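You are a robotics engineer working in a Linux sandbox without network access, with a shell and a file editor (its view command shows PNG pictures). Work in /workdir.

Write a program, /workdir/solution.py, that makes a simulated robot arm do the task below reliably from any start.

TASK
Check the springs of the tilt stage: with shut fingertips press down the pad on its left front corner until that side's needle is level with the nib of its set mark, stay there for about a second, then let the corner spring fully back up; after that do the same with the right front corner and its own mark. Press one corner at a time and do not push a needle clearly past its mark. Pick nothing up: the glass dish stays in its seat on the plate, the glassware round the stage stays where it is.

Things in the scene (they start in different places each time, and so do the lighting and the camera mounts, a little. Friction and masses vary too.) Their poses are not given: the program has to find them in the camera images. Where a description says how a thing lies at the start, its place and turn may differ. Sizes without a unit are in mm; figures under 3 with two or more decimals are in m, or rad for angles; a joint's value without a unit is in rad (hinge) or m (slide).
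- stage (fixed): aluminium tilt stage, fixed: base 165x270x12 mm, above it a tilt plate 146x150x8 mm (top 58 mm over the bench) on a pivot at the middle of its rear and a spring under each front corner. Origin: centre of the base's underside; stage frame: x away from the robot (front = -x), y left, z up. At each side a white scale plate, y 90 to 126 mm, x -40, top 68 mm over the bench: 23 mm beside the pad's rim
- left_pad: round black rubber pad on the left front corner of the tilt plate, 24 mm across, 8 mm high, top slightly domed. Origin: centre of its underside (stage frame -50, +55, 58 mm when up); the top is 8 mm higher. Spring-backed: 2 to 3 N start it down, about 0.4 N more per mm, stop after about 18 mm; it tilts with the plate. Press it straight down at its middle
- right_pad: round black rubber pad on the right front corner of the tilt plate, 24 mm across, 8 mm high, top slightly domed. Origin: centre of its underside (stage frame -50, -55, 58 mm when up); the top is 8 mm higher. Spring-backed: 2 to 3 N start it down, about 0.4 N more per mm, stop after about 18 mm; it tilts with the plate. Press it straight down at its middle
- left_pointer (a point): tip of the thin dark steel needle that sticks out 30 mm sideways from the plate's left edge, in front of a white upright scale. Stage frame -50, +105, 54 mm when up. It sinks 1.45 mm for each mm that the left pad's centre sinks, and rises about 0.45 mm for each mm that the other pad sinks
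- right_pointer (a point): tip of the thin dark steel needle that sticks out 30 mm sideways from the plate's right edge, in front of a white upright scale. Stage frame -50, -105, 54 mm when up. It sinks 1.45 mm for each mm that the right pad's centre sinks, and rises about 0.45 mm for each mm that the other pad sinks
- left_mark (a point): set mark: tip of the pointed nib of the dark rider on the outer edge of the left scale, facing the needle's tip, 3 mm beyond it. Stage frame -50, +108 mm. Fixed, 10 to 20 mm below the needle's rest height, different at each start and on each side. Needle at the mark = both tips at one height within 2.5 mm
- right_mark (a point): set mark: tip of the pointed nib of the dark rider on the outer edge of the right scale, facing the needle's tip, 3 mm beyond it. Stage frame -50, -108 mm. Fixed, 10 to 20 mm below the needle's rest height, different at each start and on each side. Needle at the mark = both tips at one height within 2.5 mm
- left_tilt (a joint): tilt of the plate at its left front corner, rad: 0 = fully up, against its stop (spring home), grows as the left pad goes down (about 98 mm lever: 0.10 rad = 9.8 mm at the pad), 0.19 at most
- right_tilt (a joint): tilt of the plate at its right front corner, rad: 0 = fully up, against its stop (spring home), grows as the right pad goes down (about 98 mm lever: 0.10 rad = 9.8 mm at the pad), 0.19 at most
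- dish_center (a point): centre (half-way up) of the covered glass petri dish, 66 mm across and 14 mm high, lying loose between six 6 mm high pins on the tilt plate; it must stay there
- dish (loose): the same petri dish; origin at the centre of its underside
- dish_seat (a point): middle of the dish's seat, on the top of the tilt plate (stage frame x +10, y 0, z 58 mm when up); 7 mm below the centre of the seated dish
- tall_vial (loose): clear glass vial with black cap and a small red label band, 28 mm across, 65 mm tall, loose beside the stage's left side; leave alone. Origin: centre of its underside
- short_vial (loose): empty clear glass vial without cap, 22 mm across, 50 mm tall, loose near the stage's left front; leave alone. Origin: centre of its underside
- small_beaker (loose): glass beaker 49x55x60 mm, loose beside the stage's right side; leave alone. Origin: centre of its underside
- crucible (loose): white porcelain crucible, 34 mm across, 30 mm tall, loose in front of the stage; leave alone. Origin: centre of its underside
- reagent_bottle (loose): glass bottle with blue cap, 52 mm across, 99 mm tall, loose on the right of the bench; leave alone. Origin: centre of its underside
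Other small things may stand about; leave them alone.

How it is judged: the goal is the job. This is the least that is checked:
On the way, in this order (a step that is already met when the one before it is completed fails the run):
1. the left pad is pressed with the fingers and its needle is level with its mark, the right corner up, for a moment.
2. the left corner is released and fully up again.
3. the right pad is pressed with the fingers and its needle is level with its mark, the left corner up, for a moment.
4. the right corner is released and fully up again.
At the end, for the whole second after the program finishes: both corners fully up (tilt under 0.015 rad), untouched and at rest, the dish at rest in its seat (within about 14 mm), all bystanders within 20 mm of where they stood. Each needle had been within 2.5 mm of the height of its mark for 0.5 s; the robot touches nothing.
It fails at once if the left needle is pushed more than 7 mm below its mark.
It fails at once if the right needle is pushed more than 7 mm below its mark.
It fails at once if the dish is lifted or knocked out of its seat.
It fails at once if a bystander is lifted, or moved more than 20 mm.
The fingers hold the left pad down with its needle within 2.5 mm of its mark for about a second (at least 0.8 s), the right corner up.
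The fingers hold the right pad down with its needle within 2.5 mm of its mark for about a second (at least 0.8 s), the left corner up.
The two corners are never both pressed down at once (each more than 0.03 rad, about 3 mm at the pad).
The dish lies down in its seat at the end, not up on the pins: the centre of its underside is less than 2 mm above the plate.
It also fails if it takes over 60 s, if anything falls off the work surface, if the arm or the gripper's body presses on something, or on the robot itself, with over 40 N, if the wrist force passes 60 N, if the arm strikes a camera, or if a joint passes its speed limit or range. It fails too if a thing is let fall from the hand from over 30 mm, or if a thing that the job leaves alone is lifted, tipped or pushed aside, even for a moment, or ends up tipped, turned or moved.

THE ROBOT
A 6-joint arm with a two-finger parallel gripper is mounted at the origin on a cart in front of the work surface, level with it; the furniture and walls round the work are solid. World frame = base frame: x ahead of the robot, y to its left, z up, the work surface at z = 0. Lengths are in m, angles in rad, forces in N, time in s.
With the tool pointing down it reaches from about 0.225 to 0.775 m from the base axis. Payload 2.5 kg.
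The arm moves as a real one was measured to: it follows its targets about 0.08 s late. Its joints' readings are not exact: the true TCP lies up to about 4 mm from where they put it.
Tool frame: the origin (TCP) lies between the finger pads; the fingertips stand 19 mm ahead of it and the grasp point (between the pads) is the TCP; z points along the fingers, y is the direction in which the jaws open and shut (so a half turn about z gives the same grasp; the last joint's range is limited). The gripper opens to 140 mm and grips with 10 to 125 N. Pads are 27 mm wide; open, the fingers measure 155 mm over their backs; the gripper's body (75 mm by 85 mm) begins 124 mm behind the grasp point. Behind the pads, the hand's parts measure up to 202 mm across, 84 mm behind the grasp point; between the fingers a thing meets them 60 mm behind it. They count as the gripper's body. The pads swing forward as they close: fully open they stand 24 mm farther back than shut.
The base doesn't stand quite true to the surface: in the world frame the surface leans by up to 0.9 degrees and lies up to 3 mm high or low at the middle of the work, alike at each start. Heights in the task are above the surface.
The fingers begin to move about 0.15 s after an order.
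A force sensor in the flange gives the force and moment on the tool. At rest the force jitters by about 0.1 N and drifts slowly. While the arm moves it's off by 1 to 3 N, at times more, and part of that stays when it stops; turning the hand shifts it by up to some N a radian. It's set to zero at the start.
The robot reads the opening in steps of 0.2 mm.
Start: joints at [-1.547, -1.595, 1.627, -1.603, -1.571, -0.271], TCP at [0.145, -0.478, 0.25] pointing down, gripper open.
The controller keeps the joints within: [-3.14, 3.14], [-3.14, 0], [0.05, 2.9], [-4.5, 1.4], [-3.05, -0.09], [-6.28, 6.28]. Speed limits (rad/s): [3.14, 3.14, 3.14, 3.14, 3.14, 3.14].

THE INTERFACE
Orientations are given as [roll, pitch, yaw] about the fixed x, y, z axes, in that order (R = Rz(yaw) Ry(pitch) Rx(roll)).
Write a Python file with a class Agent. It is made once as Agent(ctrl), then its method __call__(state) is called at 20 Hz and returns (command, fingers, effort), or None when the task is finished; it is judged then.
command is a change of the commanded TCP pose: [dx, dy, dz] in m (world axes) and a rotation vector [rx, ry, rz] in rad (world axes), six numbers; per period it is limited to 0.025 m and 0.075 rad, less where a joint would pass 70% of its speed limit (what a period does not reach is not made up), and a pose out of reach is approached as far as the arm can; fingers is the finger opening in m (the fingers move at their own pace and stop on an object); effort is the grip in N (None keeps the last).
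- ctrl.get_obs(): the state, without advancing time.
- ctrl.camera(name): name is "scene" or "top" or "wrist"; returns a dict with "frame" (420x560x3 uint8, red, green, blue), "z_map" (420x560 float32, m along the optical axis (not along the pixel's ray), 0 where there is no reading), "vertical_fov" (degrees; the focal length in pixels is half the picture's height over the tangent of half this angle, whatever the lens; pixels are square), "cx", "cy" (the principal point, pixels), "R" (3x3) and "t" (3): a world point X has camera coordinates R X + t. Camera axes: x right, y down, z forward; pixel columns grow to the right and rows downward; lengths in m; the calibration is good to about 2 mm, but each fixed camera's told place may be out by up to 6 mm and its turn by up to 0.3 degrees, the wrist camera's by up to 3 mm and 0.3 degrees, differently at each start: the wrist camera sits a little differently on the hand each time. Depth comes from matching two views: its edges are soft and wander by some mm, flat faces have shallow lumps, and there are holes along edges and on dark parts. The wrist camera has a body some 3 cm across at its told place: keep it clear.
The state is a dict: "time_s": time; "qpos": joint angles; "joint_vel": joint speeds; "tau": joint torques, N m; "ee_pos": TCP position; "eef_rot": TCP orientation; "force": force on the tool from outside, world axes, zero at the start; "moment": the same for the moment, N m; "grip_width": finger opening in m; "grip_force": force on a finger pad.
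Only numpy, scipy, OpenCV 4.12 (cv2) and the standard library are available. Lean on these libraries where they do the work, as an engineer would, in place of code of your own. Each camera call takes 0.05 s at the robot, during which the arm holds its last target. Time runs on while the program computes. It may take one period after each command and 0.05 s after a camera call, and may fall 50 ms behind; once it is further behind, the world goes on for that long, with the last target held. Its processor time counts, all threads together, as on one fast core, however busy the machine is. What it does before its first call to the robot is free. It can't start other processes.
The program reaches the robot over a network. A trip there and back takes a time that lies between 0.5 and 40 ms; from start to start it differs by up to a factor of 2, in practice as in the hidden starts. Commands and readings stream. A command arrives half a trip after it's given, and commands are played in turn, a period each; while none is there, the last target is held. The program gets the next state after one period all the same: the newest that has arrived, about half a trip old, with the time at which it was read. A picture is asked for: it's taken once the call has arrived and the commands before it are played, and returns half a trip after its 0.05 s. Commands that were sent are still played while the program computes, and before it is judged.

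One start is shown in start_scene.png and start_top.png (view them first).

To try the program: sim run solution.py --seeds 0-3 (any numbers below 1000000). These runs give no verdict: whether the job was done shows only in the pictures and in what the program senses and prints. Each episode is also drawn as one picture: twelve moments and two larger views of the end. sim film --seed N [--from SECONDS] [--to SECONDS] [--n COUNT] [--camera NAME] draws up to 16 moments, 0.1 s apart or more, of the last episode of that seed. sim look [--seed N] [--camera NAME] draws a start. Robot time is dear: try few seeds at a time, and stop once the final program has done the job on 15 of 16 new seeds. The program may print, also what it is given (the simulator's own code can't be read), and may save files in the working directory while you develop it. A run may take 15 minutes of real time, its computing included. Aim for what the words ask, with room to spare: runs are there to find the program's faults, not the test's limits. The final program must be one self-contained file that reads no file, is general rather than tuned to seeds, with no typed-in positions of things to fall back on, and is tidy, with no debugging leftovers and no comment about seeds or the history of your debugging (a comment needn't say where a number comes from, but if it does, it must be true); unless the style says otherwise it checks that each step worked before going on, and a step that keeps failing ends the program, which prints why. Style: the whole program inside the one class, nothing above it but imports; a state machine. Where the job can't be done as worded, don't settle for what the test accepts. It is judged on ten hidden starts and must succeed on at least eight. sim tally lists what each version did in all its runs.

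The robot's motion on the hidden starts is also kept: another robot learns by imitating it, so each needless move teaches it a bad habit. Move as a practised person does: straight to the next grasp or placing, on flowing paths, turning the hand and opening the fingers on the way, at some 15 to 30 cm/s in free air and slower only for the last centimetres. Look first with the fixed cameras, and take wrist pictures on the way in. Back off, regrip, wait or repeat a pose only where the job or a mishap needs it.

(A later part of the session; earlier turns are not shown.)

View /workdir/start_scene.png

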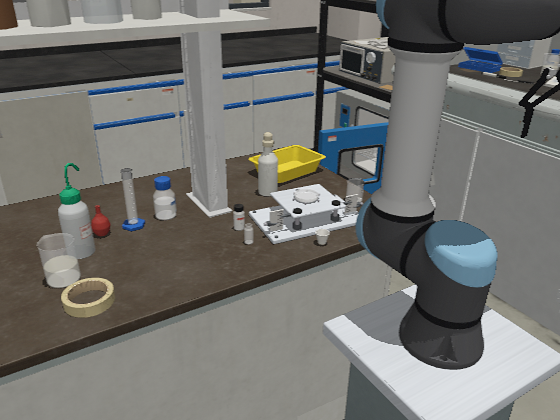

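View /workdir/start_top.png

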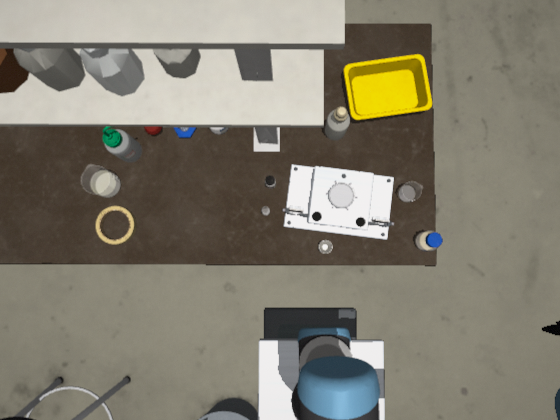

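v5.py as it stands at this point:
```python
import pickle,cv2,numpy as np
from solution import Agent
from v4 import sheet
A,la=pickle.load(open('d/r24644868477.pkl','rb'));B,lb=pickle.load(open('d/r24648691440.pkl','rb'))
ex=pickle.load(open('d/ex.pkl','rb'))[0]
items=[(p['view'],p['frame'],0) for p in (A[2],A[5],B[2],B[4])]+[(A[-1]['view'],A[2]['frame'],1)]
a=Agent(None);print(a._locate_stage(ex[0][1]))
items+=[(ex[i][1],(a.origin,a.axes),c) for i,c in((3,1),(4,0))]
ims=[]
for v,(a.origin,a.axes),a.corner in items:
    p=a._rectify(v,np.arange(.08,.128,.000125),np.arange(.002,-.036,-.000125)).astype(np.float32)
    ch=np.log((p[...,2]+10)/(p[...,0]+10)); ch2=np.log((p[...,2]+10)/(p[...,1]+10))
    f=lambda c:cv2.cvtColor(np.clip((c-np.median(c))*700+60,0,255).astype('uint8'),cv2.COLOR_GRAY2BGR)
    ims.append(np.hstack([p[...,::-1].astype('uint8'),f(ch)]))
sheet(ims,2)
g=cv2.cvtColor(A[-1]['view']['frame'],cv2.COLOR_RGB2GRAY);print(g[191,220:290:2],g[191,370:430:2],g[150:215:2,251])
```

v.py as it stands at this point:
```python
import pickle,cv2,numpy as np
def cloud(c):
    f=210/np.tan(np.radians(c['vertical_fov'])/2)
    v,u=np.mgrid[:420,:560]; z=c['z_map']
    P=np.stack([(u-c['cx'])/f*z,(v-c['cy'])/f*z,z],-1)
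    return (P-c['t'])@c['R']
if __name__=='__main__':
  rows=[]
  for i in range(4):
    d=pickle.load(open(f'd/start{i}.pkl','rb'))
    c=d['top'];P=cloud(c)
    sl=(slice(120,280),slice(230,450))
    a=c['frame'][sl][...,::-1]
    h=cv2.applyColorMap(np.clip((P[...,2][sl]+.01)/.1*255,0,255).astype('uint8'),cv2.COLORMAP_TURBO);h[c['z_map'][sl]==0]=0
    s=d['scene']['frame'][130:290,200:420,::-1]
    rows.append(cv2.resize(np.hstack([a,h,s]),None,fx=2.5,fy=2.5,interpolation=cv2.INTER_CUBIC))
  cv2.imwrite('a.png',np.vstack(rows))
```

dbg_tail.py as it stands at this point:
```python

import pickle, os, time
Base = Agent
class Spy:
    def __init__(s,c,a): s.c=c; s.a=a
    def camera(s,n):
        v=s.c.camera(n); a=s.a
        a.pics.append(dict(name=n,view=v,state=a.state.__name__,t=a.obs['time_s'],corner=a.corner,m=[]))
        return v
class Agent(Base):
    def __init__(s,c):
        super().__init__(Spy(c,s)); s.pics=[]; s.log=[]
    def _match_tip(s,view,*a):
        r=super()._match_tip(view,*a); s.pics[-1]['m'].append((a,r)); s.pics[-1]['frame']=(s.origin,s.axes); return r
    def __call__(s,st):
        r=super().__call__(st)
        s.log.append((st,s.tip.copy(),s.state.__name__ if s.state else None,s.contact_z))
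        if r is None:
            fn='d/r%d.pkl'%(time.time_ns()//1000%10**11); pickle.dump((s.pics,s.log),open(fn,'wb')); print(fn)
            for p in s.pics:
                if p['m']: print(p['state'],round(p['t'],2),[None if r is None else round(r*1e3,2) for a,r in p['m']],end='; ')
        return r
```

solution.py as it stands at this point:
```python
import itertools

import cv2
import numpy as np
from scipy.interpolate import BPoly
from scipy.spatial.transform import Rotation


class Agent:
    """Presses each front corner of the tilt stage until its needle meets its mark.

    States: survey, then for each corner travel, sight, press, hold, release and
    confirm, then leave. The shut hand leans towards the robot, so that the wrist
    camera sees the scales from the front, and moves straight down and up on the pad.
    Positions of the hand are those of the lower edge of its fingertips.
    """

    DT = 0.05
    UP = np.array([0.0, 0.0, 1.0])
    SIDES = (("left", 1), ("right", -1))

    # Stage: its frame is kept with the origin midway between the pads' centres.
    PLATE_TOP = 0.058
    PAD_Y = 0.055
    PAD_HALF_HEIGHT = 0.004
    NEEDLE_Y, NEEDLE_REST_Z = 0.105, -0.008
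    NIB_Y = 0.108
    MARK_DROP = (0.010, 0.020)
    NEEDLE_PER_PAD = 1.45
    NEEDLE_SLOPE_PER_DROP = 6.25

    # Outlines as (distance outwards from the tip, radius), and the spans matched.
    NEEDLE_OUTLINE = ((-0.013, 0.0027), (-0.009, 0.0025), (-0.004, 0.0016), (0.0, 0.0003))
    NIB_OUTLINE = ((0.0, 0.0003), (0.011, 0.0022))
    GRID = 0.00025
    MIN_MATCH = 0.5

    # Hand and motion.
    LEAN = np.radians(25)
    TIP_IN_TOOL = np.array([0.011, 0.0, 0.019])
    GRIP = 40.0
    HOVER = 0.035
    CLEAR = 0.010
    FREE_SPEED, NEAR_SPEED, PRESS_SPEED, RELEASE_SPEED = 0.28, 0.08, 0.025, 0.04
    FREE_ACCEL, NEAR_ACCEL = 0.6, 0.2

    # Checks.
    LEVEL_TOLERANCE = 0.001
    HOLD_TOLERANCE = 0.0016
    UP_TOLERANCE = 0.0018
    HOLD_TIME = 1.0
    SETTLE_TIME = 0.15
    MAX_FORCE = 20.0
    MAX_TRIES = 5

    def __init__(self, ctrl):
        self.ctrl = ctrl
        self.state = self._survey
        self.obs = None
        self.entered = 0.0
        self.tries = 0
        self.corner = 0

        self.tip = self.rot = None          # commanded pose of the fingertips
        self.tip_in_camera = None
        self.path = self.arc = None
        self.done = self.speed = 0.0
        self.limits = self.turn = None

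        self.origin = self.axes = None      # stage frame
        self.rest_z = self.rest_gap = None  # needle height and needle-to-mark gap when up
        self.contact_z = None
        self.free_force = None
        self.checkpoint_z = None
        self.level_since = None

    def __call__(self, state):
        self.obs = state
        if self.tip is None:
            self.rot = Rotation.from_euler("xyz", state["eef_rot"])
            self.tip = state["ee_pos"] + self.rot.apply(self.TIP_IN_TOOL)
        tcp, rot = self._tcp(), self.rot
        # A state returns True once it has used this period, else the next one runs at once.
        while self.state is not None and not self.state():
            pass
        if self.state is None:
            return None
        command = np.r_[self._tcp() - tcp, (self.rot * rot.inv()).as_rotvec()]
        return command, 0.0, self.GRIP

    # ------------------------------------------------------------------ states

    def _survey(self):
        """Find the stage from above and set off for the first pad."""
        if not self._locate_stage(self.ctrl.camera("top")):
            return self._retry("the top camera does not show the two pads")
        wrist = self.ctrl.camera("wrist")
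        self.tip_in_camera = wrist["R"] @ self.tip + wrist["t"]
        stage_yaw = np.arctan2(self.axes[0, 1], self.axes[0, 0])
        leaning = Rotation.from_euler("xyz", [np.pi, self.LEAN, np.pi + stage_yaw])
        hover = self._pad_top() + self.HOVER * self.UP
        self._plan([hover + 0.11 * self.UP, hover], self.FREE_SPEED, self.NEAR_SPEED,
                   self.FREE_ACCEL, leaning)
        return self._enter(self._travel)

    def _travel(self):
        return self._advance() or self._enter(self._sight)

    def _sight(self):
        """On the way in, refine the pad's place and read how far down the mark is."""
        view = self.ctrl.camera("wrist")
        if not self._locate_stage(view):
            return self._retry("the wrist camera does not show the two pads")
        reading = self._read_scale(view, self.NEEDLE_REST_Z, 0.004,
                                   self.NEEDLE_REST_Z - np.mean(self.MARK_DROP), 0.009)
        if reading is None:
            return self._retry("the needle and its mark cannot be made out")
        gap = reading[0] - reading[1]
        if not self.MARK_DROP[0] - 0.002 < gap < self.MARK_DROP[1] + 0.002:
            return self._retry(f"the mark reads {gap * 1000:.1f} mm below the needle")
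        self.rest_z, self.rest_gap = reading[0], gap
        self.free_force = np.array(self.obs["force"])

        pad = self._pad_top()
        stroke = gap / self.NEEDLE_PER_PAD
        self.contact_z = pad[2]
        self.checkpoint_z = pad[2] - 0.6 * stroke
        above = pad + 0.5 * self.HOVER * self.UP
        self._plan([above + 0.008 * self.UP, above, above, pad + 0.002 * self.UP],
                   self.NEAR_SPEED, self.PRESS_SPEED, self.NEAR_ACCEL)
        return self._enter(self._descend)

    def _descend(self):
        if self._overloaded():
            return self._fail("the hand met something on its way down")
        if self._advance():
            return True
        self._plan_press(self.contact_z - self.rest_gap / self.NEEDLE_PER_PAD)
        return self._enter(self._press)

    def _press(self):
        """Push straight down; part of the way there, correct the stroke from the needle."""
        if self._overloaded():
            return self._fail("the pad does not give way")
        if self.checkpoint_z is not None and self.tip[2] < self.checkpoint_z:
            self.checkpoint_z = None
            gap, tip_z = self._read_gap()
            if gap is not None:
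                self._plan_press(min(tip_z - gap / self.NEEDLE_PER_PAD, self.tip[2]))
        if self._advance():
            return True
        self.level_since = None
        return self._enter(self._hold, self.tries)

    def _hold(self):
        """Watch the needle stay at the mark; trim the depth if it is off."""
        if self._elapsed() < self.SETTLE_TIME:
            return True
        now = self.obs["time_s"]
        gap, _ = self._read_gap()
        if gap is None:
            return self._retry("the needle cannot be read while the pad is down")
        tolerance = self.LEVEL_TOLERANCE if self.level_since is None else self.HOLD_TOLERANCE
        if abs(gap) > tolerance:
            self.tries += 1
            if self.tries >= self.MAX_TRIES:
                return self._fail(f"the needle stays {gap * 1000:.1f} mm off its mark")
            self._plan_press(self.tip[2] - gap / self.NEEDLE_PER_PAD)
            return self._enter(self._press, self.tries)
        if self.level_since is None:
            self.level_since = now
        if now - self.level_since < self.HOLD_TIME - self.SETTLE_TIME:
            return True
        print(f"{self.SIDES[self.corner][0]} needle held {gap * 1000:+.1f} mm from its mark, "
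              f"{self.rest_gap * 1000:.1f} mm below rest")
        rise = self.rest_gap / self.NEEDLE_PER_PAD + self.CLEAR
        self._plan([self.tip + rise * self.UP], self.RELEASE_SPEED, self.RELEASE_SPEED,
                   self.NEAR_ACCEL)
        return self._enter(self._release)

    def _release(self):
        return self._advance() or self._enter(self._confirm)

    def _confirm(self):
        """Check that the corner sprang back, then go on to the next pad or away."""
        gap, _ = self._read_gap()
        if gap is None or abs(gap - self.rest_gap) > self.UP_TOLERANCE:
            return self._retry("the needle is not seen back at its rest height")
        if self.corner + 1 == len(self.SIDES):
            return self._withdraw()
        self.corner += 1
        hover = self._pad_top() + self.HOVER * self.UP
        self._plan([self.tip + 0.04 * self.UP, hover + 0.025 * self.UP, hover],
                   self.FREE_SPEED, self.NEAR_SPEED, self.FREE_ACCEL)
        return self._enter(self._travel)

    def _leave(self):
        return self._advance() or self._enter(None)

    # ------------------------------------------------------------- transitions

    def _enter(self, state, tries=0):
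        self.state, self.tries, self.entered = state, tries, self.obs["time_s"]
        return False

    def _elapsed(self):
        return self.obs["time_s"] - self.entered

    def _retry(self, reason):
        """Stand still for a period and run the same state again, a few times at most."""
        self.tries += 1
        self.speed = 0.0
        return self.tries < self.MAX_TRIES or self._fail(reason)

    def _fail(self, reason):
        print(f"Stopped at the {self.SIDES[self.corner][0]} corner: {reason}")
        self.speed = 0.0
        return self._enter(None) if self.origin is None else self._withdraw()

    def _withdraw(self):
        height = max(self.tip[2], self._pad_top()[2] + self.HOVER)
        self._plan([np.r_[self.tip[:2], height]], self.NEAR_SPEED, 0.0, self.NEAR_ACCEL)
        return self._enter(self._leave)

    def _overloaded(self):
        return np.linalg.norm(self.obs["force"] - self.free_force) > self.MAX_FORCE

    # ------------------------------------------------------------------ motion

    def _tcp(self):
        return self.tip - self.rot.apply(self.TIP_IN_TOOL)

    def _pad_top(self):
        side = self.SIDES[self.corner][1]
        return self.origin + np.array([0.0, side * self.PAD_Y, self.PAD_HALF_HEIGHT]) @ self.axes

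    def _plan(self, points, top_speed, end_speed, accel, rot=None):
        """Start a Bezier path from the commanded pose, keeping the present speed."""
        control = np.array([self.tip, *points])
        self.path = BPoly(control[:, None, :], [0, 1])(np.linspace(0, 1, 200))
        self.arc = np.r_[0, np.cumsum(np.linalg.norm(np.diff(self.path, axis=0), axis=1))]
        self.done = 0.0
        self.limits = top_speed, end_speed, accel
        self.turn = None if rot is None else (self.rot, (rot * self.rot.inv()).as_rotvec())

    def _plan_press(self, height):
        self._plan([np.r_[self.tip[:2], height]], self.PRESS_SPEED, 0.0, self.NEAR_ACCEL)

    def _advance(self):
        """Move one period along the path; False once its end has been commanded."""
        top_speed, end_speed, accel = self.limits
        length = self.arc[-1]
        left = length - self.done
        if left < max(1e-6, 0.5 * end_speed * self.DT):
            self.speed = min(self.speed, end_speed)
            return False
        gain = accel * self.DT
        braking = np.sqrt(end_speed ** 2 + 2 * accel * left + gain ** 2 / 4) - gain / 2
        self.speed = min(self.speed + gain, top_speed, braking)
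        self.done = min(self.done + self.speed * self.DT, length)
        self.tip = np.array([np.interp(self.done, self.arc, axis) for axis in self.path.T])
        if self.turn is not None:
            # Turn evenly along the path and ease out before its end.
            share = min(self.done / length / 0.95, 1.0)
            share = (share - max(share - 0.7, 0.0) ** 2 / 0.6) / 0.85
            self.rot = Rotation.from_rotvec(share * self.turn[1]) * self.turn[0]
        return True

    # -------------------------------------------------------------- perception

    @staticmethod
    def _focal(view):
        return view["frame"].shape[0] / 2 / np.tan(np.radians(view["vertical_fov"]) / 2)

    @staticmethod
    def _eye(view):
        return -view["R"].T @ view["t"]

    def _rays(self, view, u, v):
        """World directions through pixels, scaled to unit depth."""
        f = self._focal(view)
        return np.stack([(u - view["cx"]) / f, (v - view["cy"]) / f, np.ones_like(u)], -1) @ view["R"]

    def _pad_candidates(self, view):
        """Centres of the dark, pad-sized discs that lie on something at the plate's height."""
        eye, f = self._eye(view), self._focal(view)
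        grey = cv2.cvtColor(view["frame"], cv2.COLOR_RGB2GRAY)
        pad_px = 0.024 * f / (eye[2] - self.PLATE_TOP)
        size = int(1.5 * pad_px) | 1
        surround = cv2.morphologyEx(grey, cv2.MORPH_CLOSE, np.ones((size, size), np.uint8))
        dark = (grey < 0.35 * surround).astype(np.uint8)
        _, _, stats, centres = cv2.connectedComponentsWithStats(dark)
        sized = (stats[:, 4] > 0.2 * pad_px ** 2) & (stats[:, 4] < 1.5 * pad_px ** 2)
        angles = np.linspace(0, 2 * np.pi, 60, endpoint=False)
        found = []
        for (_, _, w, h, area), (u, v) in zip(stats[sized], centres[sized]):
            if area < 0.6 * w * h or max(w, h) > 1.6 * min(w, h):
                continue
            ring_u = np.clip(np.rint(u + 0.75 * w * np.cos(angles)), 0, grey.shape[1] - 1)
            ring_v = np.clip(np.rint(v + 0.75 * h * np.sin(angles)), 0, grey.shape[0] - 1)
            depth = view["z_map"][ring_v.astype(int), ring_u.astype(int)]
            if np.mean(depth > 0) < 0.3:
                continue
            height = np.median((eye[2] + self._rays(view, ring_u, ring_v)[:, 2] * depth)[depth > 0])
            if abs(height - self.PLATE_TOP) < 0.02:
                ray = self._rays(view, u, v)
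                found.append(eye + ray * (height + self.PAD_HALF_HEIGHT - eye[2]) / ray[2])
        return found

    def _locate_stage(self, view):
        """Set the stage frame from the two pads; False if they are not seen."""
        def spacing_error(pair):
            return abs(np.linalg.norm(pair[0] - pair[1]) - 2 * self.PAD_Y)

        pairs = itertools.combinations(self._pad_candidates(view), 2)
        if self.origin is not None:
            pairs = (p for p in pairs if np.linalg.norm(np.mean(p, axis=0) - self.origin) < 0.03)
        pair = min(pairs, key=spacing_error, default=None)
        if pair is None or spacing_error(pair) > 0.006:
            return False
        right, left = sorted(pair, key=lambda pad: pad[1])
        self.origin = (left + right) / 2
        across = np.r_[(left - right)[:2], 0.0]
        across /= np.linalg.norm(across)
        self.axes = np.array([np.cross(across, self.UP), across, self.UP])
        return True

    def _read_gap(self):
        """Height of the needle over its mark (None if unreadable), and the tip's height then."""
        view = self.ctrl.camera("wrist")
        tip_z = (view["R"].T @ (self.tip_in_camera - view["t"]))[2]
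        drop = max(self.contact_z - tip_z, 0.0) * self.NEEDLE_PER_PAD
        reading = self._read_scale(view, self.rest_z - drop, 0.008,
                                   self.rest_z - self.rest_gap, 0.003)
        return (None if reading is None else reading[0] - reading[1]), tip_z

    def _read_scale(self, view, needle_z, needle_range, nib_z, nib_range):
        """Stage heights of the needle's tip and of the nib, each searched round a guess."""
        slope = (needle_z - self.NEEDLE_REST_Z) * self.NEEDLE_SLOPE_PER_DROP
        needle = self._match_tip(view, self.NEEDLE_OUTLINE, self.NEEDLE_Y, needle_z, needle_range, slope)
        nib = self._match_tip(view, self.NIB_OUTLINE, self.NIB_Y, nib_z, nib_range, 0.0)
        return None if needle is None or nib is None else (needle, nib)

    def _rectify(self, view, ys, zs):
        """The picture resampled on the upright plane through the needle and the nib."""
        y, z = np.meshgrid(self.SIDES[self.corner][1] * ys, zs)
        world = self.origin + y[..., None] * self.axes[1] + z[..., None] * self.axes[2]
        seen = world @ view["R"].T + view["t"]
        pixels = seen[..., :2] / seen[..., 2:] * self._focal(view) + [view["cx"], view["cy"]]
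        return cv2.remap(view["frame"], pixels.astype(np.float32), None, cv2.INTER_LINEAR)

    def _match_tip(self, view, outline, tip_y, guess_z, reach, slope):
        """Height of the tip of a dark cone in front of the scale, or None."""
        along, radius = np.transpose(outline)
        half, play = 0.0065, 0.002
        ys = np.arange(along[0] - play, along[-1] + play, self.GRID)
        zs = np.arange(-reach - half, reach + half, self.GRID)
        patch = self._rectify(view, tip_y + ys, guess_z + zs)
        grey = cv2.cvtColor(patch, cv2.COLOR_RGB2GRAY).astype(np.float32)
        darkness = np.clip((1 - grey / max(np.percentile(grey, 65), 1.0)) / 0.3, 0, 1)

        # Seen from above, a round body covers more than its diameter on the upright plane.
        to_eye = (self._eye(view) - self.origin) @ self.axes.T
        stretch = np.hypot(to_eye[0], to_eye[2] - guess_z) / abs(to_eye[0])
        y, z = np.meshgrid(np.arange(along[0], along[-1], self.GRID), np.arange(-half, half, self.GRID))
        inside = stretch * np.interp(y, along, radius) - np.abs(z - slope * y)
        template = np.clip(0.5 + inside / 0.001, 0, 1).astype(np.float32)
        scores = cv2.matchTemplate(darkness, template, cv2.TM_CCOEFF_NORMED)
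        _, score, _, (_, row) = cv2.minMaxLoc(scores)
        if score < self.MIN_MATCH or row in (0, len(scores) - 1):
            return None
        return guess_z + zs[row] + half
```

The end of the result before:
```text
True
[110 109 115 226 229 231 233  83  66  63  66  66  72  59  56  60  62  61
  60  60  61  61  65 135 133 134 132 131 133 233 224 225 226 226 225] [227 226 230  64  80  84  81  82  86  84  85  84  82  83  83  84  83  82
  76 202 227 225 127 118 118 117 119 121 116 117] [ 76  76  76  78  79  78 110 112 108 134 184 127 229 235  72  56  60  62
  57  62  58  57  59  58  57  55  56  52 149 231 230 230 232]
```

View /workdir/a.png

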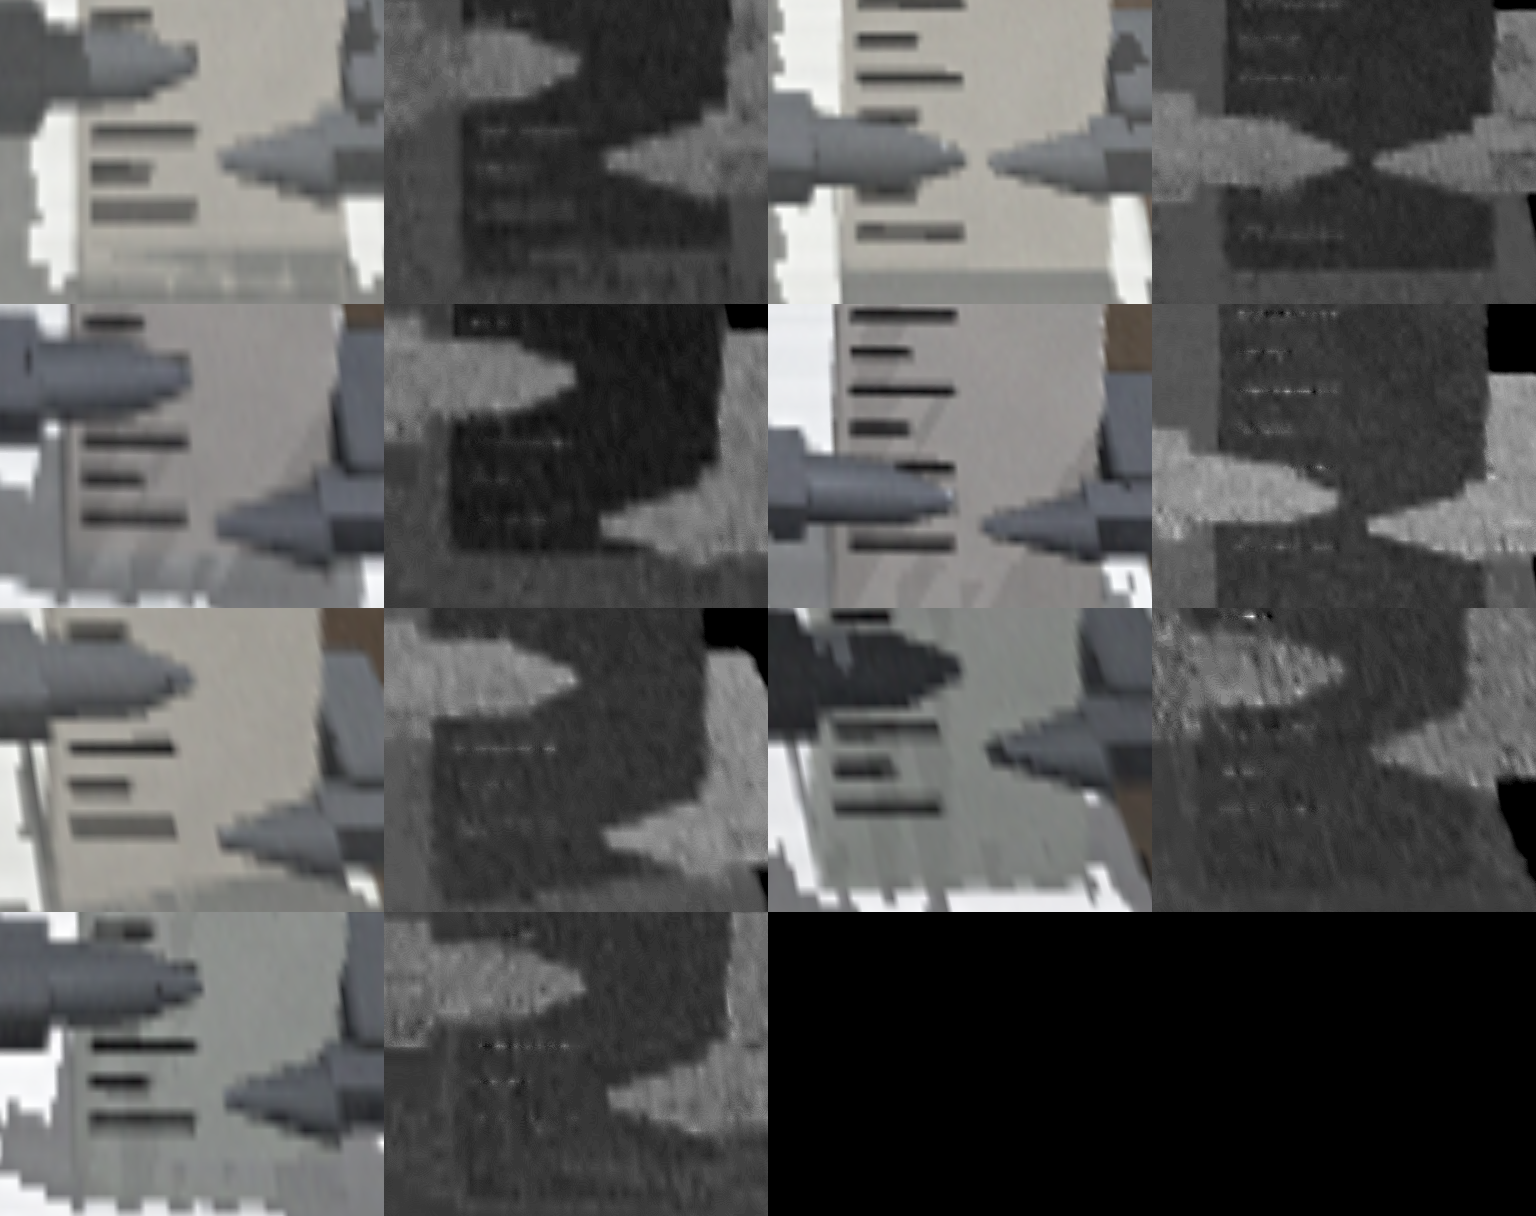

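```bash
cd /workdir; cat > ed.py <<'E'
import re
s=open('solution.py').read()
def rep(a,b):
    global s
    assert s.count(a)==1,a
    s=s.replace(a,b)
def between(a,b,new):
    global s
    i=s.index(a); j=s.index(b,i) if b else len(s)
    s=s[:i]+new+s[j:]
between('    # Outlines as','    # Hand and motion','''    # Outlines of the two tips, as (distance outwards from the tip, radius).
    NEEDLE_OUTLINE = ((-0.013, 0.0028), (-0.008, 0.0026), (-0.004, 0.0017), (0.0, 0.0003))
    NIB_OUTLINE = ((0.0, 0.0003), (0.010, 0.0024))
    GRID = 0.00025
    MIN_MATCH = 0.6

''')
between('    def _pad_candidates','    def _locate_stage','''    def _pad_candidates(self, view):
        """Centres of the dark, pad-sized discs that lie on something at the plate's height."""
        eye = self._eye(view)
        grey = cv2.GaussianBlur(cv2.cvtColor(view["frame"], cv2.COLOR_RGB2GRAY), (3, 3), 0)
        pad_px = self.PAD_DIAMETER * self._focal(view) / (eye[2] - self.PLATE_TOP)
        params = cv2.SimpleBlobDetector_Params()
        params.minThreshold, params.maxThreshold, params.thresholdStep = 40, 140, 10
        params.minArea, params.maxArea = 0.25 * pad_px ** 2, 1.5 * pad_px ** 2
        params.minInertiaRatio, params.minConvexity = 0.3, 0.9
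        angles = np.linspace(0, 2 * np.pi, 60, endpoint=False)
        found = []
        for blob in cv2.SimpleBlobDetector_create(params).detect(grey):
            u, v = blob.pt
            ring_u = np.clip(np.rint(u + 0.7 * blob.size * np.cos(angles)), 0, grey.shape[1] - 1)
            ring_v = np.clip(np.rint(v + 0.7 * blob.size * np.sin(angles)), 0, grey.shape[0] - 1)
            depth = view["z_map"][ring_v.astype(int), ring_u.astype(int)]
            heights = (eye[2] + self._rays(view, ring_u, ring_v)[:, 2] * depth)[depth > 0]
            if len(heights) < 15 or np.mean(np.abs(heights - self.PLATE_TOP) < 0.018) < 0.7:
                continue
            ray = self._rays(view, u, v)
            found.append(eye + ray * (np.median(heights) + self.PAD_HALF_HEIGHT - eye[2]) / ray[2])
        return found

''')
rep("    PAD_HALF_HEIGHT = 0.004\n","    PAD_DIAMETER = 0.024\n    PAD_HALF_HEIGHT = 0.004\n")
between('        patch = self._rectify','\n        # Seen from above','''        patch = self._rectify(view, tip_y + ys, guess_z + zs).astype(np.float32)
        # The steel is bluer than the scale; unlike brightness, this ignores ticks and shadows.
        blueness = np.log((patch[..., 2] + 10) / (patch[..., 0] + 10))
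''')
rep("matchTemplate(darkness","matchTemplate(blueness")
rep("of a dark cone","of a steel cone")
open('solution.py','w').write(s)
E
python3 ed.py; cat > t1.py <<'E'
import pickle,cv2,numpy as np,time,glob
from solution import Agent
cv2.setNumThreads(1)
np.set_printoptions(precision=1,suppress=True)
A,la=pickle.load(open('d/r24644868477.pkl','rb'));B,lb=pickle.load(open('d/r24648691440.pkl','rb'))
ex=pickle.load(open('d/ex.pkl','rb'))[0]
a=Agent(None)
for v in [pickle.load(open(f'd/start{i}.pkl','rb'))['top'] for i in range(4)]+[A[2]['view'],A[-1]['view'],B[2]['view']]+[ex[i][1] for i in range(5)]:
    t=time.process_time();c=np.array(a._pad_candidates(v));print(round(time.process_time()-t,3),(c*1e3).ravel(),np.linalg.norm(c[0]-c[1])*1e3 if len(c)>1 else 0)
mm=cv2.minMaxLoc
def spy(x): r=mm(x); print('(%.2f)'%r[1],end=''); return r
cv2.minMaxLoc=spy
for p in A+B:
    if p['m']:
        a.origin,a.axes=p['frame'];a.corner=p['corner'];t=time.process_time()
        print(p['state'],np.array([a._match_tip(p['view'],getattr(a,n),*ar[1:]) or np.nan for n,(ar,r) in zip(('NEEDLE_OUTLINE','NIB_OUTLINE'),p['m'])])*1e3,round(time.process_time()-t,3))
E
python3 t1.py
```

```text
0.004 [452.6 140.   63.2 458.   30.   66.1] 110.11767756834124
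0.003 [451.3 208.7  62.3 480.  102.8  63.3] 109.76265458593623
0.003 [446.6  72.6  63.3 478.7 177.9  63.5] 110.14863592186431
0.003 [443.8  59.9  68.2 470.3 166.5  67.6] 109.8813300314868
0.003 [482.7  91.1  64.4 453.7 196.9  64.2] 109.73848248081607
0.003 [482.5  91.9  63.9 453.8 197.2  63.3] 109.11915477236677
0.003 [437.1  58.8  65.9 464.2 163.9  65.1] 108.47309581832677
0.003 [441.   70.3  66.4 473.2 174.9  64.4] 109.39505959918262
0.003 [472.2 175.4  65.8 440.6  70.8  67.1] 109.28449099598113
0.003 [440.2  70.7  65.9 472.1 175.5  64. ] 109.53291192007738
0.003 [473.3 175.4  63.4] 0
0.003 [441.6  70.7  67.1] 0
(0.95)(0.95)_sight [ -6. -18.] 0.003
(0.96)(0.96)_press [ -6.7 -18.2] 0.002
(0.95)(0.97)_hold [-16.6 -18.2] 0.002
(0.95)(0.96)_hold [-18.  -18.2] 0.002
(0.96)(0.96)_hold [-18.  -18.2] 0.002
(0.96)(0.97)_hold [-18.  -18.2] 0.002
(0.95)(0.97)_hold [-18.  -18.2] 0.002
(0.96)(0.97)_hold [-18.  -18.2] 0.002
(0.96)(0.97)_hold [-18.  -18.2] 0.002
(0.95)(0.97)_hold [-18.  -18.2] 0.002
(0.96)(0.97)_hold [-18.  -18.2] 0.002
(0.95)(0.97)_hold [-18.  -18.2] 0.002
(0.96)(0.96)_confirm [ -6.2 -18.2] 0.002
(0.94)(0.91)_sight [ -7.2 -25.7] 0.002
(0.96)(0.97)_press [ -9.6 -25.7] 0.002
(0.93)(0.97)_hold [  nan -25.7] 0.002
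(0.93)(0.97)_hold [-22.8 -25.7] 0.002
(0.93)(0.96)_hold [-22.8 -25.7] 0.002
(0.94)(0.96)_hold [-14.6 -25.5] 0.002
(0.94)(0.97)_hold [-22.7 -25.7] 0.002
(0.94)(0.97)_hold [-22.7 -25.7] 0.002
(0.93)(0.96)_hold [-22.7 -25.7] 0.002
(0.96)(0.97)_hold [-14.8 -25.7] 0.002
(0.93)(0.97)_hold [  nan -25.7] 0.002
(0.93)(0.96)_hold [  nan -25.7] 0.002
(0.93)(0.96)_hold [  nan -25.7] 0.002
```

```bash
cd /workdir; cat > ed2.py <<'E'
exec(open('ed.py').read().split("between('    # Outlines as'")[0])
between('    def _survey','    def _leave','''    def _survey(self):
        """Find the stage from above and set off for the first pad."""
        if not self._locate_stage(self.ctrl.camera("top")):
            return self._retry("the top camera does not show the two pads")
        wrist = self.ctrl.camera("wrist")
        self.tip_in_camera = wrist["R"] @ self.tip + wrist["t"]

        # The camera's side of the hand turns to face the robot, the shorter way round.
        stage_yaw = np.arctan2(self.axes[0, 1], self.axes[0, 0])
        turn = (stage_yaw - self.yaw) % (2 * np.pi) - np.pi
        hover = self._pad_top() + self.FIRST_HOVER * self.UP
        flight_time = abs(turn) / self.TURN_SPEED
        speed = min(self.FREE_SPEED, np.linalg.norm(hover - self.tip) / max(flight_time, self.DT))
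        self._plan([hover + 0.11 * self.UP, hover], speed, self.NEAR_SPEED, self.FREE_ACCEL, turn)
        return self._enter(self._travel)

    def _travel(self):
        return self._advance() or self._enter(self._sight)

    def _sight(self):
        """On the way in, refine the stage's place and read how far down the mark is."""
        view = self.ctrl.camera("wrist")
        if self.corner == 0 and not self._locate_stage(view):
            return self._retry("the wrist camera does not show the two pads")
        reading = self._read_scale(view, self.NEEDLE_REST_Z, 0.007,
                                   self.NEEDLE_REST_Z - np.mean(self.MARK_DROP), 0.012)
        if reading is None:
            return self._retry("the needle and its mark cannot be made out")
        gap = reading[0] - reading[1]
        if not self.MARK_DROP[0] - 0.002 < gap < self.MARK_DROP[1] + 0.002:
            return self._retry(f"the mark reads {gap * 1000:.1f} mm below the needle")
        self.rest_z, self.rest_gap = reading[0], gap
        self.free_force = np.array(self.obs["force"])
        self.needle_moved = False

        pad = self._pad_top()
        end = pad + 0.002 * self.UP
        height = self.tip[2] - pad[2]
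        middle = pad + 0.5 * height * self.UP
        self._plan([self.tip - 0.2 * height * self.UP, middle, middle, end],
                   self.NEAR_SPEED, self.PRESS_SPEED, self.NEAR_ACCEL)
        return self._enter(self._descend)

    def _descend(self):
        if self._overloaded():
            return self._fail("the hand met something on its way down")
        if self._advance():
            return True
        self._plan_press(self._mark_depth())
        return self._enter(self._press)

    def _press(self):
        """Push straight down; shortly before the mark, correct the stroke from the needle."""
        if self._overloaded():
            return self._fail("the pad does not give way")
        if not self.needle_moved and self.tip[2] - self._mark_depth() < self.LOOK_AHEAD:
            if self._read_gap() is None:
                return self._retry("the needle cannot be read while the pad goes down")
            if self._pad_top()[2] < self.origin[2] + self.PAD_HALF_HEIGHT - self.MAX_PAD_SHIFT:
                return self._fail("the needle does not move")
            self._plan_press(min(self._mark_depth(), self.tip[2]))
        return self._advance() or self._enter(self._hold)

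    def _trim(self):
        if self._overloaded():
            return self._fail("the pad does not give way")
        return self._advance() or self._enter(self._hold, self.tries)

    def _hold(self):
        """Watch the needle stay at the mark; trim the depth if it is off."""
        if self._elapsed() < self.SETTLE_TIME:
            return True
        now = self.obs["time_s"]
        gap = self._read_gap()
        if gap is None:
            return self._retry("the needle cannot be read while the pad is down")
        tolerance = self.LEVEL_TOLERANCE if self.level_since is None else self.HOLD_TOLERANCE
        if abs(gap) > tolerance:
            self.level_since = None
            if self.tries >= self.MAX_TRIES:
                return self._fail(f"the needle stays {gap * 1000:.1f} mm off its mark")
            self._plan_press(self.tip[2] - gap / self.NEEDLE_PER_PAD)
            return self._enter(self._trim, self.tries + 1)
        if self.level_since is None:
            self.level_since = now
        if now - self.level_since < self.HOLD_TIME:
            return True
        print(f"{self.SIDES[self.corner][0]} needle held {gap * 1000:+.1f} mm from its mark, "
              f"which is {self.rest_gap * 1000:.1f} mm below rest")
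        self.level_since = None
        rise = self.rest_gap / self.NEEDLE_PER_PAD + self.CLEAR
        self._plan([self.tip + rise * self.UP], self.RELEASE_SPEED, self.RELEASE_SPEED,
                   self.NEAR_ACCEL)
        return self._enter(self._release)

    def _release(self):
        return self._advance() or self._enter(self._confirm)

    def _confirm(self):
        """Check that the corner sprang back, then go on to the next pad or away."""
        reading = self._read_scale(self.ctrl.camera("wrist"), self.rest_z, 0.004,
                                   self.rest_z - self.rest_gap, 0.004)
        if reading is None or abs(reading[0] - reading[1] - self.rest_gap) > self.UP_TOLERANCE:
            return self._retry("the needle is not seen back at its rest height")
        print(f"{self.SIDES[self.corner][0]} corner is back up")
        if self.corner + 1 == len(self.SIDES):
            return self._withdraw()
        self.corner += 1
        hover = self._pad_top() + self.NEXT_HOVER * self.UP
        self._plan([self.tip + 0.035 * self.UP, hover + 0.025 * self.UP, hover],
                   self.FREE_SPEED, self.NEAR_SPEED, self.FREE_ACCEL)
        return self._enter(self._travel)

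''')
rep("""        self.tip = self.rot = None          # commanded pose of the fingertips
""","""        self.tip = self.yaw = None          # commanded pose of the fingertips
        self.lean = 0.0
""")
rep("""        self.contact_z = None
        self.free_force = None
        self.checkpoint_z = None
""","""        self.pad_shift = 0.0                # height of first touch over the pad's top as seen
        self.needle_moved = False
        self.free_force = None
""")
rep("""            self.rot = Rotation.from_euler("xyz", state["eef_rot"])
            self.tip = state["ee_pos"] + self.rot.apply(self.TIP_IN_TOOL)
        tcp, rot = self._tcp(), self.rot
""","""            self.lean, self.yaw = state["eef_rot"][1:]
            self.tip = state["ee_pos"] + self._rotation().apply(self.TIP_IN_TOOL)
        tcp, rotation = self._tcp(), self._rotation()
""")
rep("(self.rot * rot.inv()).as_rotvec()]","(self._rotation() * rotation.inv()).as_rotvec()]")
rep("        self.tip = self.yaw = None          # commanded pose of the fingertips\n        self.lean = 0.0\n","        self.tip = self.lean = self.yaw = None  # commanded pose of the fingertips\n")
between("    def _tcp","    def _plan(",'''    def _rotation(self):
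        return Rotation.from_euler("xyz", [np.pi, self.lean, self.yaw])

    def _tcp(self):
        return self.tip - self._rotation().apply(self.TIP_IN_TOOL)

    def _pad_top(self):
        """Where the fingertips first touch the present pad."""
        side = self.SIDES[self.corner][1]
        local = [0.0, side * self.PAD_Y, self.PAD_HALF_HEIGHT + self.pad_shift]
        return self.origin + local @ self.axes

    def _mark_depth(self):
        """Height of the fingertips that brings the needle to its mark."""
        return self._pad_top()[2] - self.rest_gap / self.NEEDLE_PER_PAD

''')
rep("accel, rot=None)","accel, turn=None)")
rep("None if rot is None else (self.rot, (rot * self.rot.inv()).as_rotvec())","None if turn is None else (self.lean, self.yaw, turn)")
rep("""            self.rot = Rotation.from_rotvec(share * self.turn[1]) * self.turn[0]
""","""            lean, yaw, turn = self.turn
            self.lean, self.yaw = lean + share ** 2 * (self.LEAN - lean), yaw + share * turn
""")
rep("if self._pad_top()[2] < self.origin[2] + self.PAD_HALF_HEIGHT - self.MAX_PAD_SHIFT:","if self.pad_shift < -self.MAX_PAD_SHIFT:")
between("    def _read_gap","    def _read_scale",'''    def _read_gap(self):
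        """Height of the needle over its mark, or None; also learns where the pad is touched."""
        view = self.ctrl.camera("wrist")
        tip_z = (view["R"].T @ (self.tip_in_camera - view["t"]))[2]
        stroke = self._pad_top()[2] - tip_z
        reading = self._read_scale(view, self.rest_z - max(stroke, 0.0) * self.NEEDLE_PER_PAD,
                                   0.012, self.rest_z - self.rest_gap, 0.004)
        if reading is None:
            return None
        gap = reading[0] - reading[1]
        drop = self.rest_gap - gap
        self.needle_moved = drop > 0.001
        if self.needle_moved or stroke > 0:
            self.pad_shift += drop / self.NEEDLE_PER_PAD - stroke
        return gap

''')
rep("""        self.origin = (left + right) / 2
""","""        # The known spacing of the pads gives their range better than the depth map does.
        eye = self._eye(view)
        self.origin = eye + ((left + right) / 2 - eye) * 2 * self.PAD_Y / np.linalg.norm(left - right)
""")
rep("self._pad_top()[2] + self.HOVER","self._pad_top()[2] + self.FIRST_HOVER")
rep("    HOVER = 0.035\n","    FIRST_HOVER, NEXT_HOVER = 0.04, 0.02\n")
rep("    CLEAR = 0.010\n","    CLEAR = 0.010\n    LOOK_AHEAD = 0.003\n")
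rep("    FREE_ACCEL,","    TURN_SPEED = 0.8\n    FREE_ACCEL,")
rep("    HOLD_TIME = 1.0","    HOLD_TIME = 0.85")
rep("    MAX_FORCE","    MAX_PAD_SHIFT = 0.010\n    MAX_FORCE")
open('solution.py','w').write(s)
E
python3 ed2.py; sed -i 's/s.contact_z/s.pad_shift/' dbg_tail.py; sed -i 's/round(r\*1e3,2)/float(round(r*1e3,1))/; s/^            for p in s.pics:/            print("shift",round(s.pad_shift*1e3,1))\n&/' dbg_tail.py
cat > kin.py <<'E'
import numpy as np
from scipy.spatial.transform import Rotation as Ro
from solution import Agent
d=[.1625,0,0,.1333,.0997,.0996];a=[0,-.425,-.3922,0,0,0];al=[np.pi/2,0,0,np.pi/2,-np.pi/2,0]
def fk0(q):
    T=np.diag([-1,-1,1,1.])
    for i in range(6):
        c,s,ca,sa=np.cos(q[i]),np.sin(q[i]),np.cos(al[i]),np.sin(al[i])
        T=T@np.array([[c,-s*ca,s*sa,a[i]*c],[s,c*ca,-c*sa,a[i]*s],[0,sa,ca,d[i]],[0,0,0,1]])
    return T
q0=np.array([-1.5473,-1.5945,1.6272,-1.6035,-1.5708,-.2713]);T0=np.eye(4);T0[:3,:3]=Ro.from_euler('xyz',[np.pi,0,-1.276]).as_matrix();T0[:3,3]=[.1453,-.4784,.2502]
E=np.linalg.inv(fk0(q0))@T0;print(E.round(3))
def err(q,p,r):
    T=fk0(q)@E;return np.r_[p-T[:3,3],(r*Ro.from_matrix(T[:3,:3]).inv()).as_rotvec()]
class C:
    def camera(s,n): return dict(R=np.eye(3),t=np.zeros(3))
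for x in (.40,.5):
 for y in (0.0,.2):
  for yaw in (-.45,0,.45):
    A=Agent(C());A.origin=np.array([x,y,.062]);A.axes=Ro.from_euler('z',yaw).as_matrix().T;A._locate_stage=lambda v:True
    A._sight=lambda:A._enter(None)
    q=q0.copy();m=np.zeros(6);n=0;rm=0
    while (r:=A(dict(time_s=0,ee_pos=T0[:3,3],eef_rot=np.array([np.pi,0,-1.276])))) is not None:
        qq=q.copy();p,R=A._tcp(),A._rotation();n+=1;rm=max(rm,np.linalg.norm(r[0][3:]))
        for _ in range(2):
            e=err(q,p,R);J=np.array([(e-err(q+1e-6*np.eye(6)[i],p,R))/1e-6 for i in range(6)]).T;q=q+np.linalg.solve(J,e)
        m=np.maximum(m,abs(q-qq)*20/3.14)
    print(x,y,yaw,n/20,m.round(2),round(rm,3),q.round(2))
E
python3 kin.py
```

```text
[[-0.     1.    -0.    -0.001]
 [-1.    -0.     0.    -0.   ]
 [ 0.     0.     1.     0.225]
 [ 0.     0.     0.     1.   ]]
0.4 0.0 -0.45 3.25 [0.36 0.17 0.13 0.26 0.19 0.56] 0.05 [-0.08 -1.93  2.4  -2.45 -1.72  3.48]
0.4 0.0 0 2.7 [0.38 0.18 0.17 0.35 0.14 0.54] 0.051 [-0.31 -2.12  2.49 -2.36 -1.44  2.86]
0.4 0.0 0.45 2.55 [0.32 0.16 0.16 0.37 0.15 0.42] 0.044 [-0.58 -2.23  2.49 -2.06 -1.2   2.15]
0.4 0.2 -0.45 3.3 [0.49 0.25 0.13 0.31 0.25 0.76] 0.05 [ 0.48 -1.63  2.14 -2.35 -1.92  4.03]
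0.4 0.2 0 3.25 [0.46 0.26 0.13 0.36 0.2  0.66] 0.042 [ 0.4  -1.78  2.3  -2.5  -1.73  3.5 ]
0.4 0.2 0.45 3.2 [0.41 0.25 0.14 0.39 0.14 0.54] 0.034 [ 0.21 -1.93  2.41 -2.47 -1.47  2.93]
0.5 0.0 -0.45 3.25 [0.28 0.17 0.11 0.26 0.16 0.55] 0.05 [-0.06 -1.64  2.19 -2.52 -1.73  3.5 ]
0.5 0.0 0 2.75 [0.3  0.19 0.15 0.32 0.12 0.53] 0.051 [-0.22 -1.77  2.3  -2.52 -1.48  2.94]
0.5 0.0 0.45 2.7 [0.25 0.14 0.14 0.32 0.12 0.39] 0.041 [-0.41 -1.85  2.32 -2.34 -1.24  2.33]
0.5 0.2 -0.45 3.4 [0.37 0.22 0.12 0.27 0.2  0.64] 0.049 [ 0.39 -1.45  1.96 -2.38 -1.89  3.93]
0.5 0.2 0 3.35 [0.33 0.22 0.12 0.3  0.16 0.55] 0.041 [ 0.31 -1.57  2.12 -2.54 -1.7   3.42]
0.5 0.2 0.45 3.3 [0.28 0.22 0.12 0.31 0.1  0.44] 0.033 [ 0.16 -1.68  2.22 -2.53 -1.45  2.88]
```

```bash
cd /workdir; sed -i 's/= 0.28, 0.08/= 0.25, 0.08/' solution.py; python3 kin.py | sed -n 8p; cat solution.py dbg_tail.py > dbg.py; sim run dbg.py --seeds 1-4
```

```text
0.4 0.2 -0.45 3.55 [0.45 0.23 0.12 0.28 0.22 0.69] 0.046 [ 0.48 -1.63  2.14 -2.35 -1.92  4.03]
seed 1: ran (13.02 s)
  peaks (forces smoothed over 0.04 s; joint_speed as a share of its limit): {'wrist_N': 11.04, 'joint_speed': 0.45}
  printed:
    left needle held +0.0 mm from its mark, which is 12.0 mm below rest
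    left corner is back up
    right needle held +0.3 mm from its mark, which is 19.7 mm below rest
    right corner is back up
    d/r24813050799.pkl
    shift -5.0
    _sight 3.58 [-6.5, -18.5]; _press 4.54 [-9.1, -18.5]; _hold 5.01 [-17.1, -18.5]; _hold 5.33 [-18.5, -18.5]; _hold 5.44 [-18.5, -18.5]; _hold 5.56 [-18.5, -18.5]; _hold 5.67 [-18.5, -18.5]; _hold 5.79 [-18.5, -18.5]; _hold 5.91 [-18.2, -18.5]; _hold 6.03 [-18.2, -18.5]; _hold 6.14 [-18.2, -18.5]; _hold 6.26 [-18.5, -18.5]; _confirm 6.88 [-6.5, -18.5]; _sight 7.69 [-6.5, -26.2]; _press 8.61 [-18.6, -26.0]; _hold 9.03 [-24.8, -26.0]; _hold 9.39 [-25.7, -26.0]; _hold 9.51 [-25.7, -26.0]; _hold 9.62 [-25.7, -26.0]; _hold 9.74 [-25.7, -26.0]; _hold 9.86 [-25.7, -26.0]; _hold 9.97 [-25.7, -26.0]; _hold 10.09 [-25.7, -26.0]; _hold 10.21 [-25.5, -26.0]; _hold 10.32 [-25.7, -26.0]; _confirm 11.04 [-6.2, -26.0]; 
seed 2: ran (12.52 s)
  peaks (forces smoothed over 0.04 s; joint_speed as a share of its limit): {'wrist_N': 10.02, 'joint_speed': 0.57}
  printed:
    left needle held +0.3 mm from its mark, which is 18.7 mm below rest
    left corner is back up
    right needle held -0.2 mm from its mark, which is 13.5 mm below rest
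    right corner is back up
    d/r24813268976.pkl
    shift -1.6
    _sight 3.47 [-6.7, -25.5]; _press 4.68 [-15.9, -25.2]; _hold 5.15 [-23.7, -25.0]; _hold 5.47 [-24.5, -25.0]; _hold 5.58 [-24.7, -25.0]; _hold 5.7 [-24.7, -25.0]; _hold 5.82 [-24.5, -25.0]; _hold 5.93 [-24.7, -25.0]; _hold 6.05 [-24.5, -25.0]; _hold 6.17 [-24.5, -25.0]; _hold 6.28 [-24.7, -25.0]; _hold 6.39 [-24.7, -25.0]; _confirm 7.11 [-6.2, -24.7]; _sight 7.92 [-5.5, -19.0]; _press 8.68 [-14.3, -18.7]; _hold 9.0 [-18.5, -18.2]; _hold 9.12 [-18.5, -18.5]; _hold 9.22 [-18.5, -18.5]; _hold 9.34 [-18.5, -18.5]; _hold 9.46 [-18.5, -18.5]; _hold 9.57 [-18.5, -18.5]; _hold 9.68 [-18.5, -18.5]; _hold 9.8 [-18.5, -18.5]; _hold 9.92 [-18.5, -18.2]; _confirm 10.53 [-5.0, -18.5]; 
seed 3: ran (12.69 s)
  peaks (forces smoothed over 0.04 s; joint_speed as a share of its limit): {'wrist_N': 11.14, 'joint_speed': 0.49}
  printed:
    left needle held +0.3 mm from its mark, which is 15.7 mm below rest
    left corner is back up
    right needle held +0.8 mm from its mark, which is 18.7 mm below rest
    right corner is back up
    d/r24811582009.pkl
    shift -4.0
    _sight 3.33 [-6.5, -22.2]; _press 4.44 [-13.2, -22.0]; _hold 4.97 [-20.6, -22.0]; _hold 5.33 [-21.7, -22.0]; _hold 5.45 [-21.7, -22.0]; _hold 5.57 [-21.7, -22.0]; _hold 5.68 [-21.7, -22.0]; _hold 5.8 [-21.7, -22.0]; _hold 5.92 [-21.7, -22.0]; _hold 6.04 [-21.7, -22.0]; _hold 6.16 [-21.7, -22.0]; _hold 6.28 [-21.7, -22.0]; _confirm 6.94 [-6.2, -22.0]; _sight 7.76 [-6.2, -25.0]; _press 8.62 [-18.0, -25.0]; _hold 9.05 [-24.2, -24.7]; _hold 9.17 [-23.9, -24.7]; _hold 9.28 [-23.9, -24.7]; _hold 9.4 [-23.9, -24.7]; _hold 9.52 [-23.9, -24.7]; _hold 9.63 [-23.9, -24.7]; _hold 9.75 [-23.9, -24.7]; _hold 9.88 [-23.9, -24.7]; _hold 9.99 [-23.9, -24.7]; _confirm 10.71 [-6.0, -25.0]; 
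seed 4: ran (12.01 s)
  peaks (forces smoothed over 0.04 s; joint_speed as a share of its limit): {'wrist_N': 10.17, 'joint_speed': 0.58}
  printed:
    left needle held +1.0 mm from its mark, which is 12.2 mm below rest
    left corner is back up
    right needle held +0.6 mm from its mark, which is 14.2 mm below rest
    right corner is back up
    d/r24814161776.pkl
    shift -1.0
    _sight 3.62 [-6.7, -19.0]; _press 4.58 [-12.5, -19.2]; _hold 4.95 [-18.3, -19.2]; _hold 5.07 [-18.3, -19.2]; _hold 5.18 [-18.3, -19.2]; _hold 5.3 [-18.3, -19.2]; _hold 5.41 [-18.3, -19.2]; _hold 5.53 [-18.3, -19.2]; _hold 5.64 [-18.3, -19.2]; _hold 5.76 [-18.3, -19.2]; _hold 5.88 [-18.3, -19.2]; _confirm 6.48 [-7.0, -19.2]; _sight 7.3 [-7.2, -21.5]; _press 8.07 [-15.7, -21.5]; _hold 8.48 [-20.9, -21.5]; _hold 8.6 [-20.7, -21.5]; _hold 8.71 [-20.7, -21.5]; _hold 8.82 [-20.7, -21.5]; _hold 8.94 [-20.7, -21.5]; _hold 9.06 [-20.9, -21.5]; _hold 9.18 [-20.9, -21.2]; _hold 9.29 [-20.9, -21.5]; _hold 9.41 [-20.9, -21.5]; _confirm 10.03 [-7.2, -21.5]; 
seed 1 drawn, picture: /workdir/pics/film_11_1.png
seed 2 drawn, picture: /workdir/pics/film_11_2.png
seed 3 drawn, picture: /workdir/pics/film_11_3.png
seed 4 drawn, picture: /workdir/pics/film_11_4.png
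4 run
```

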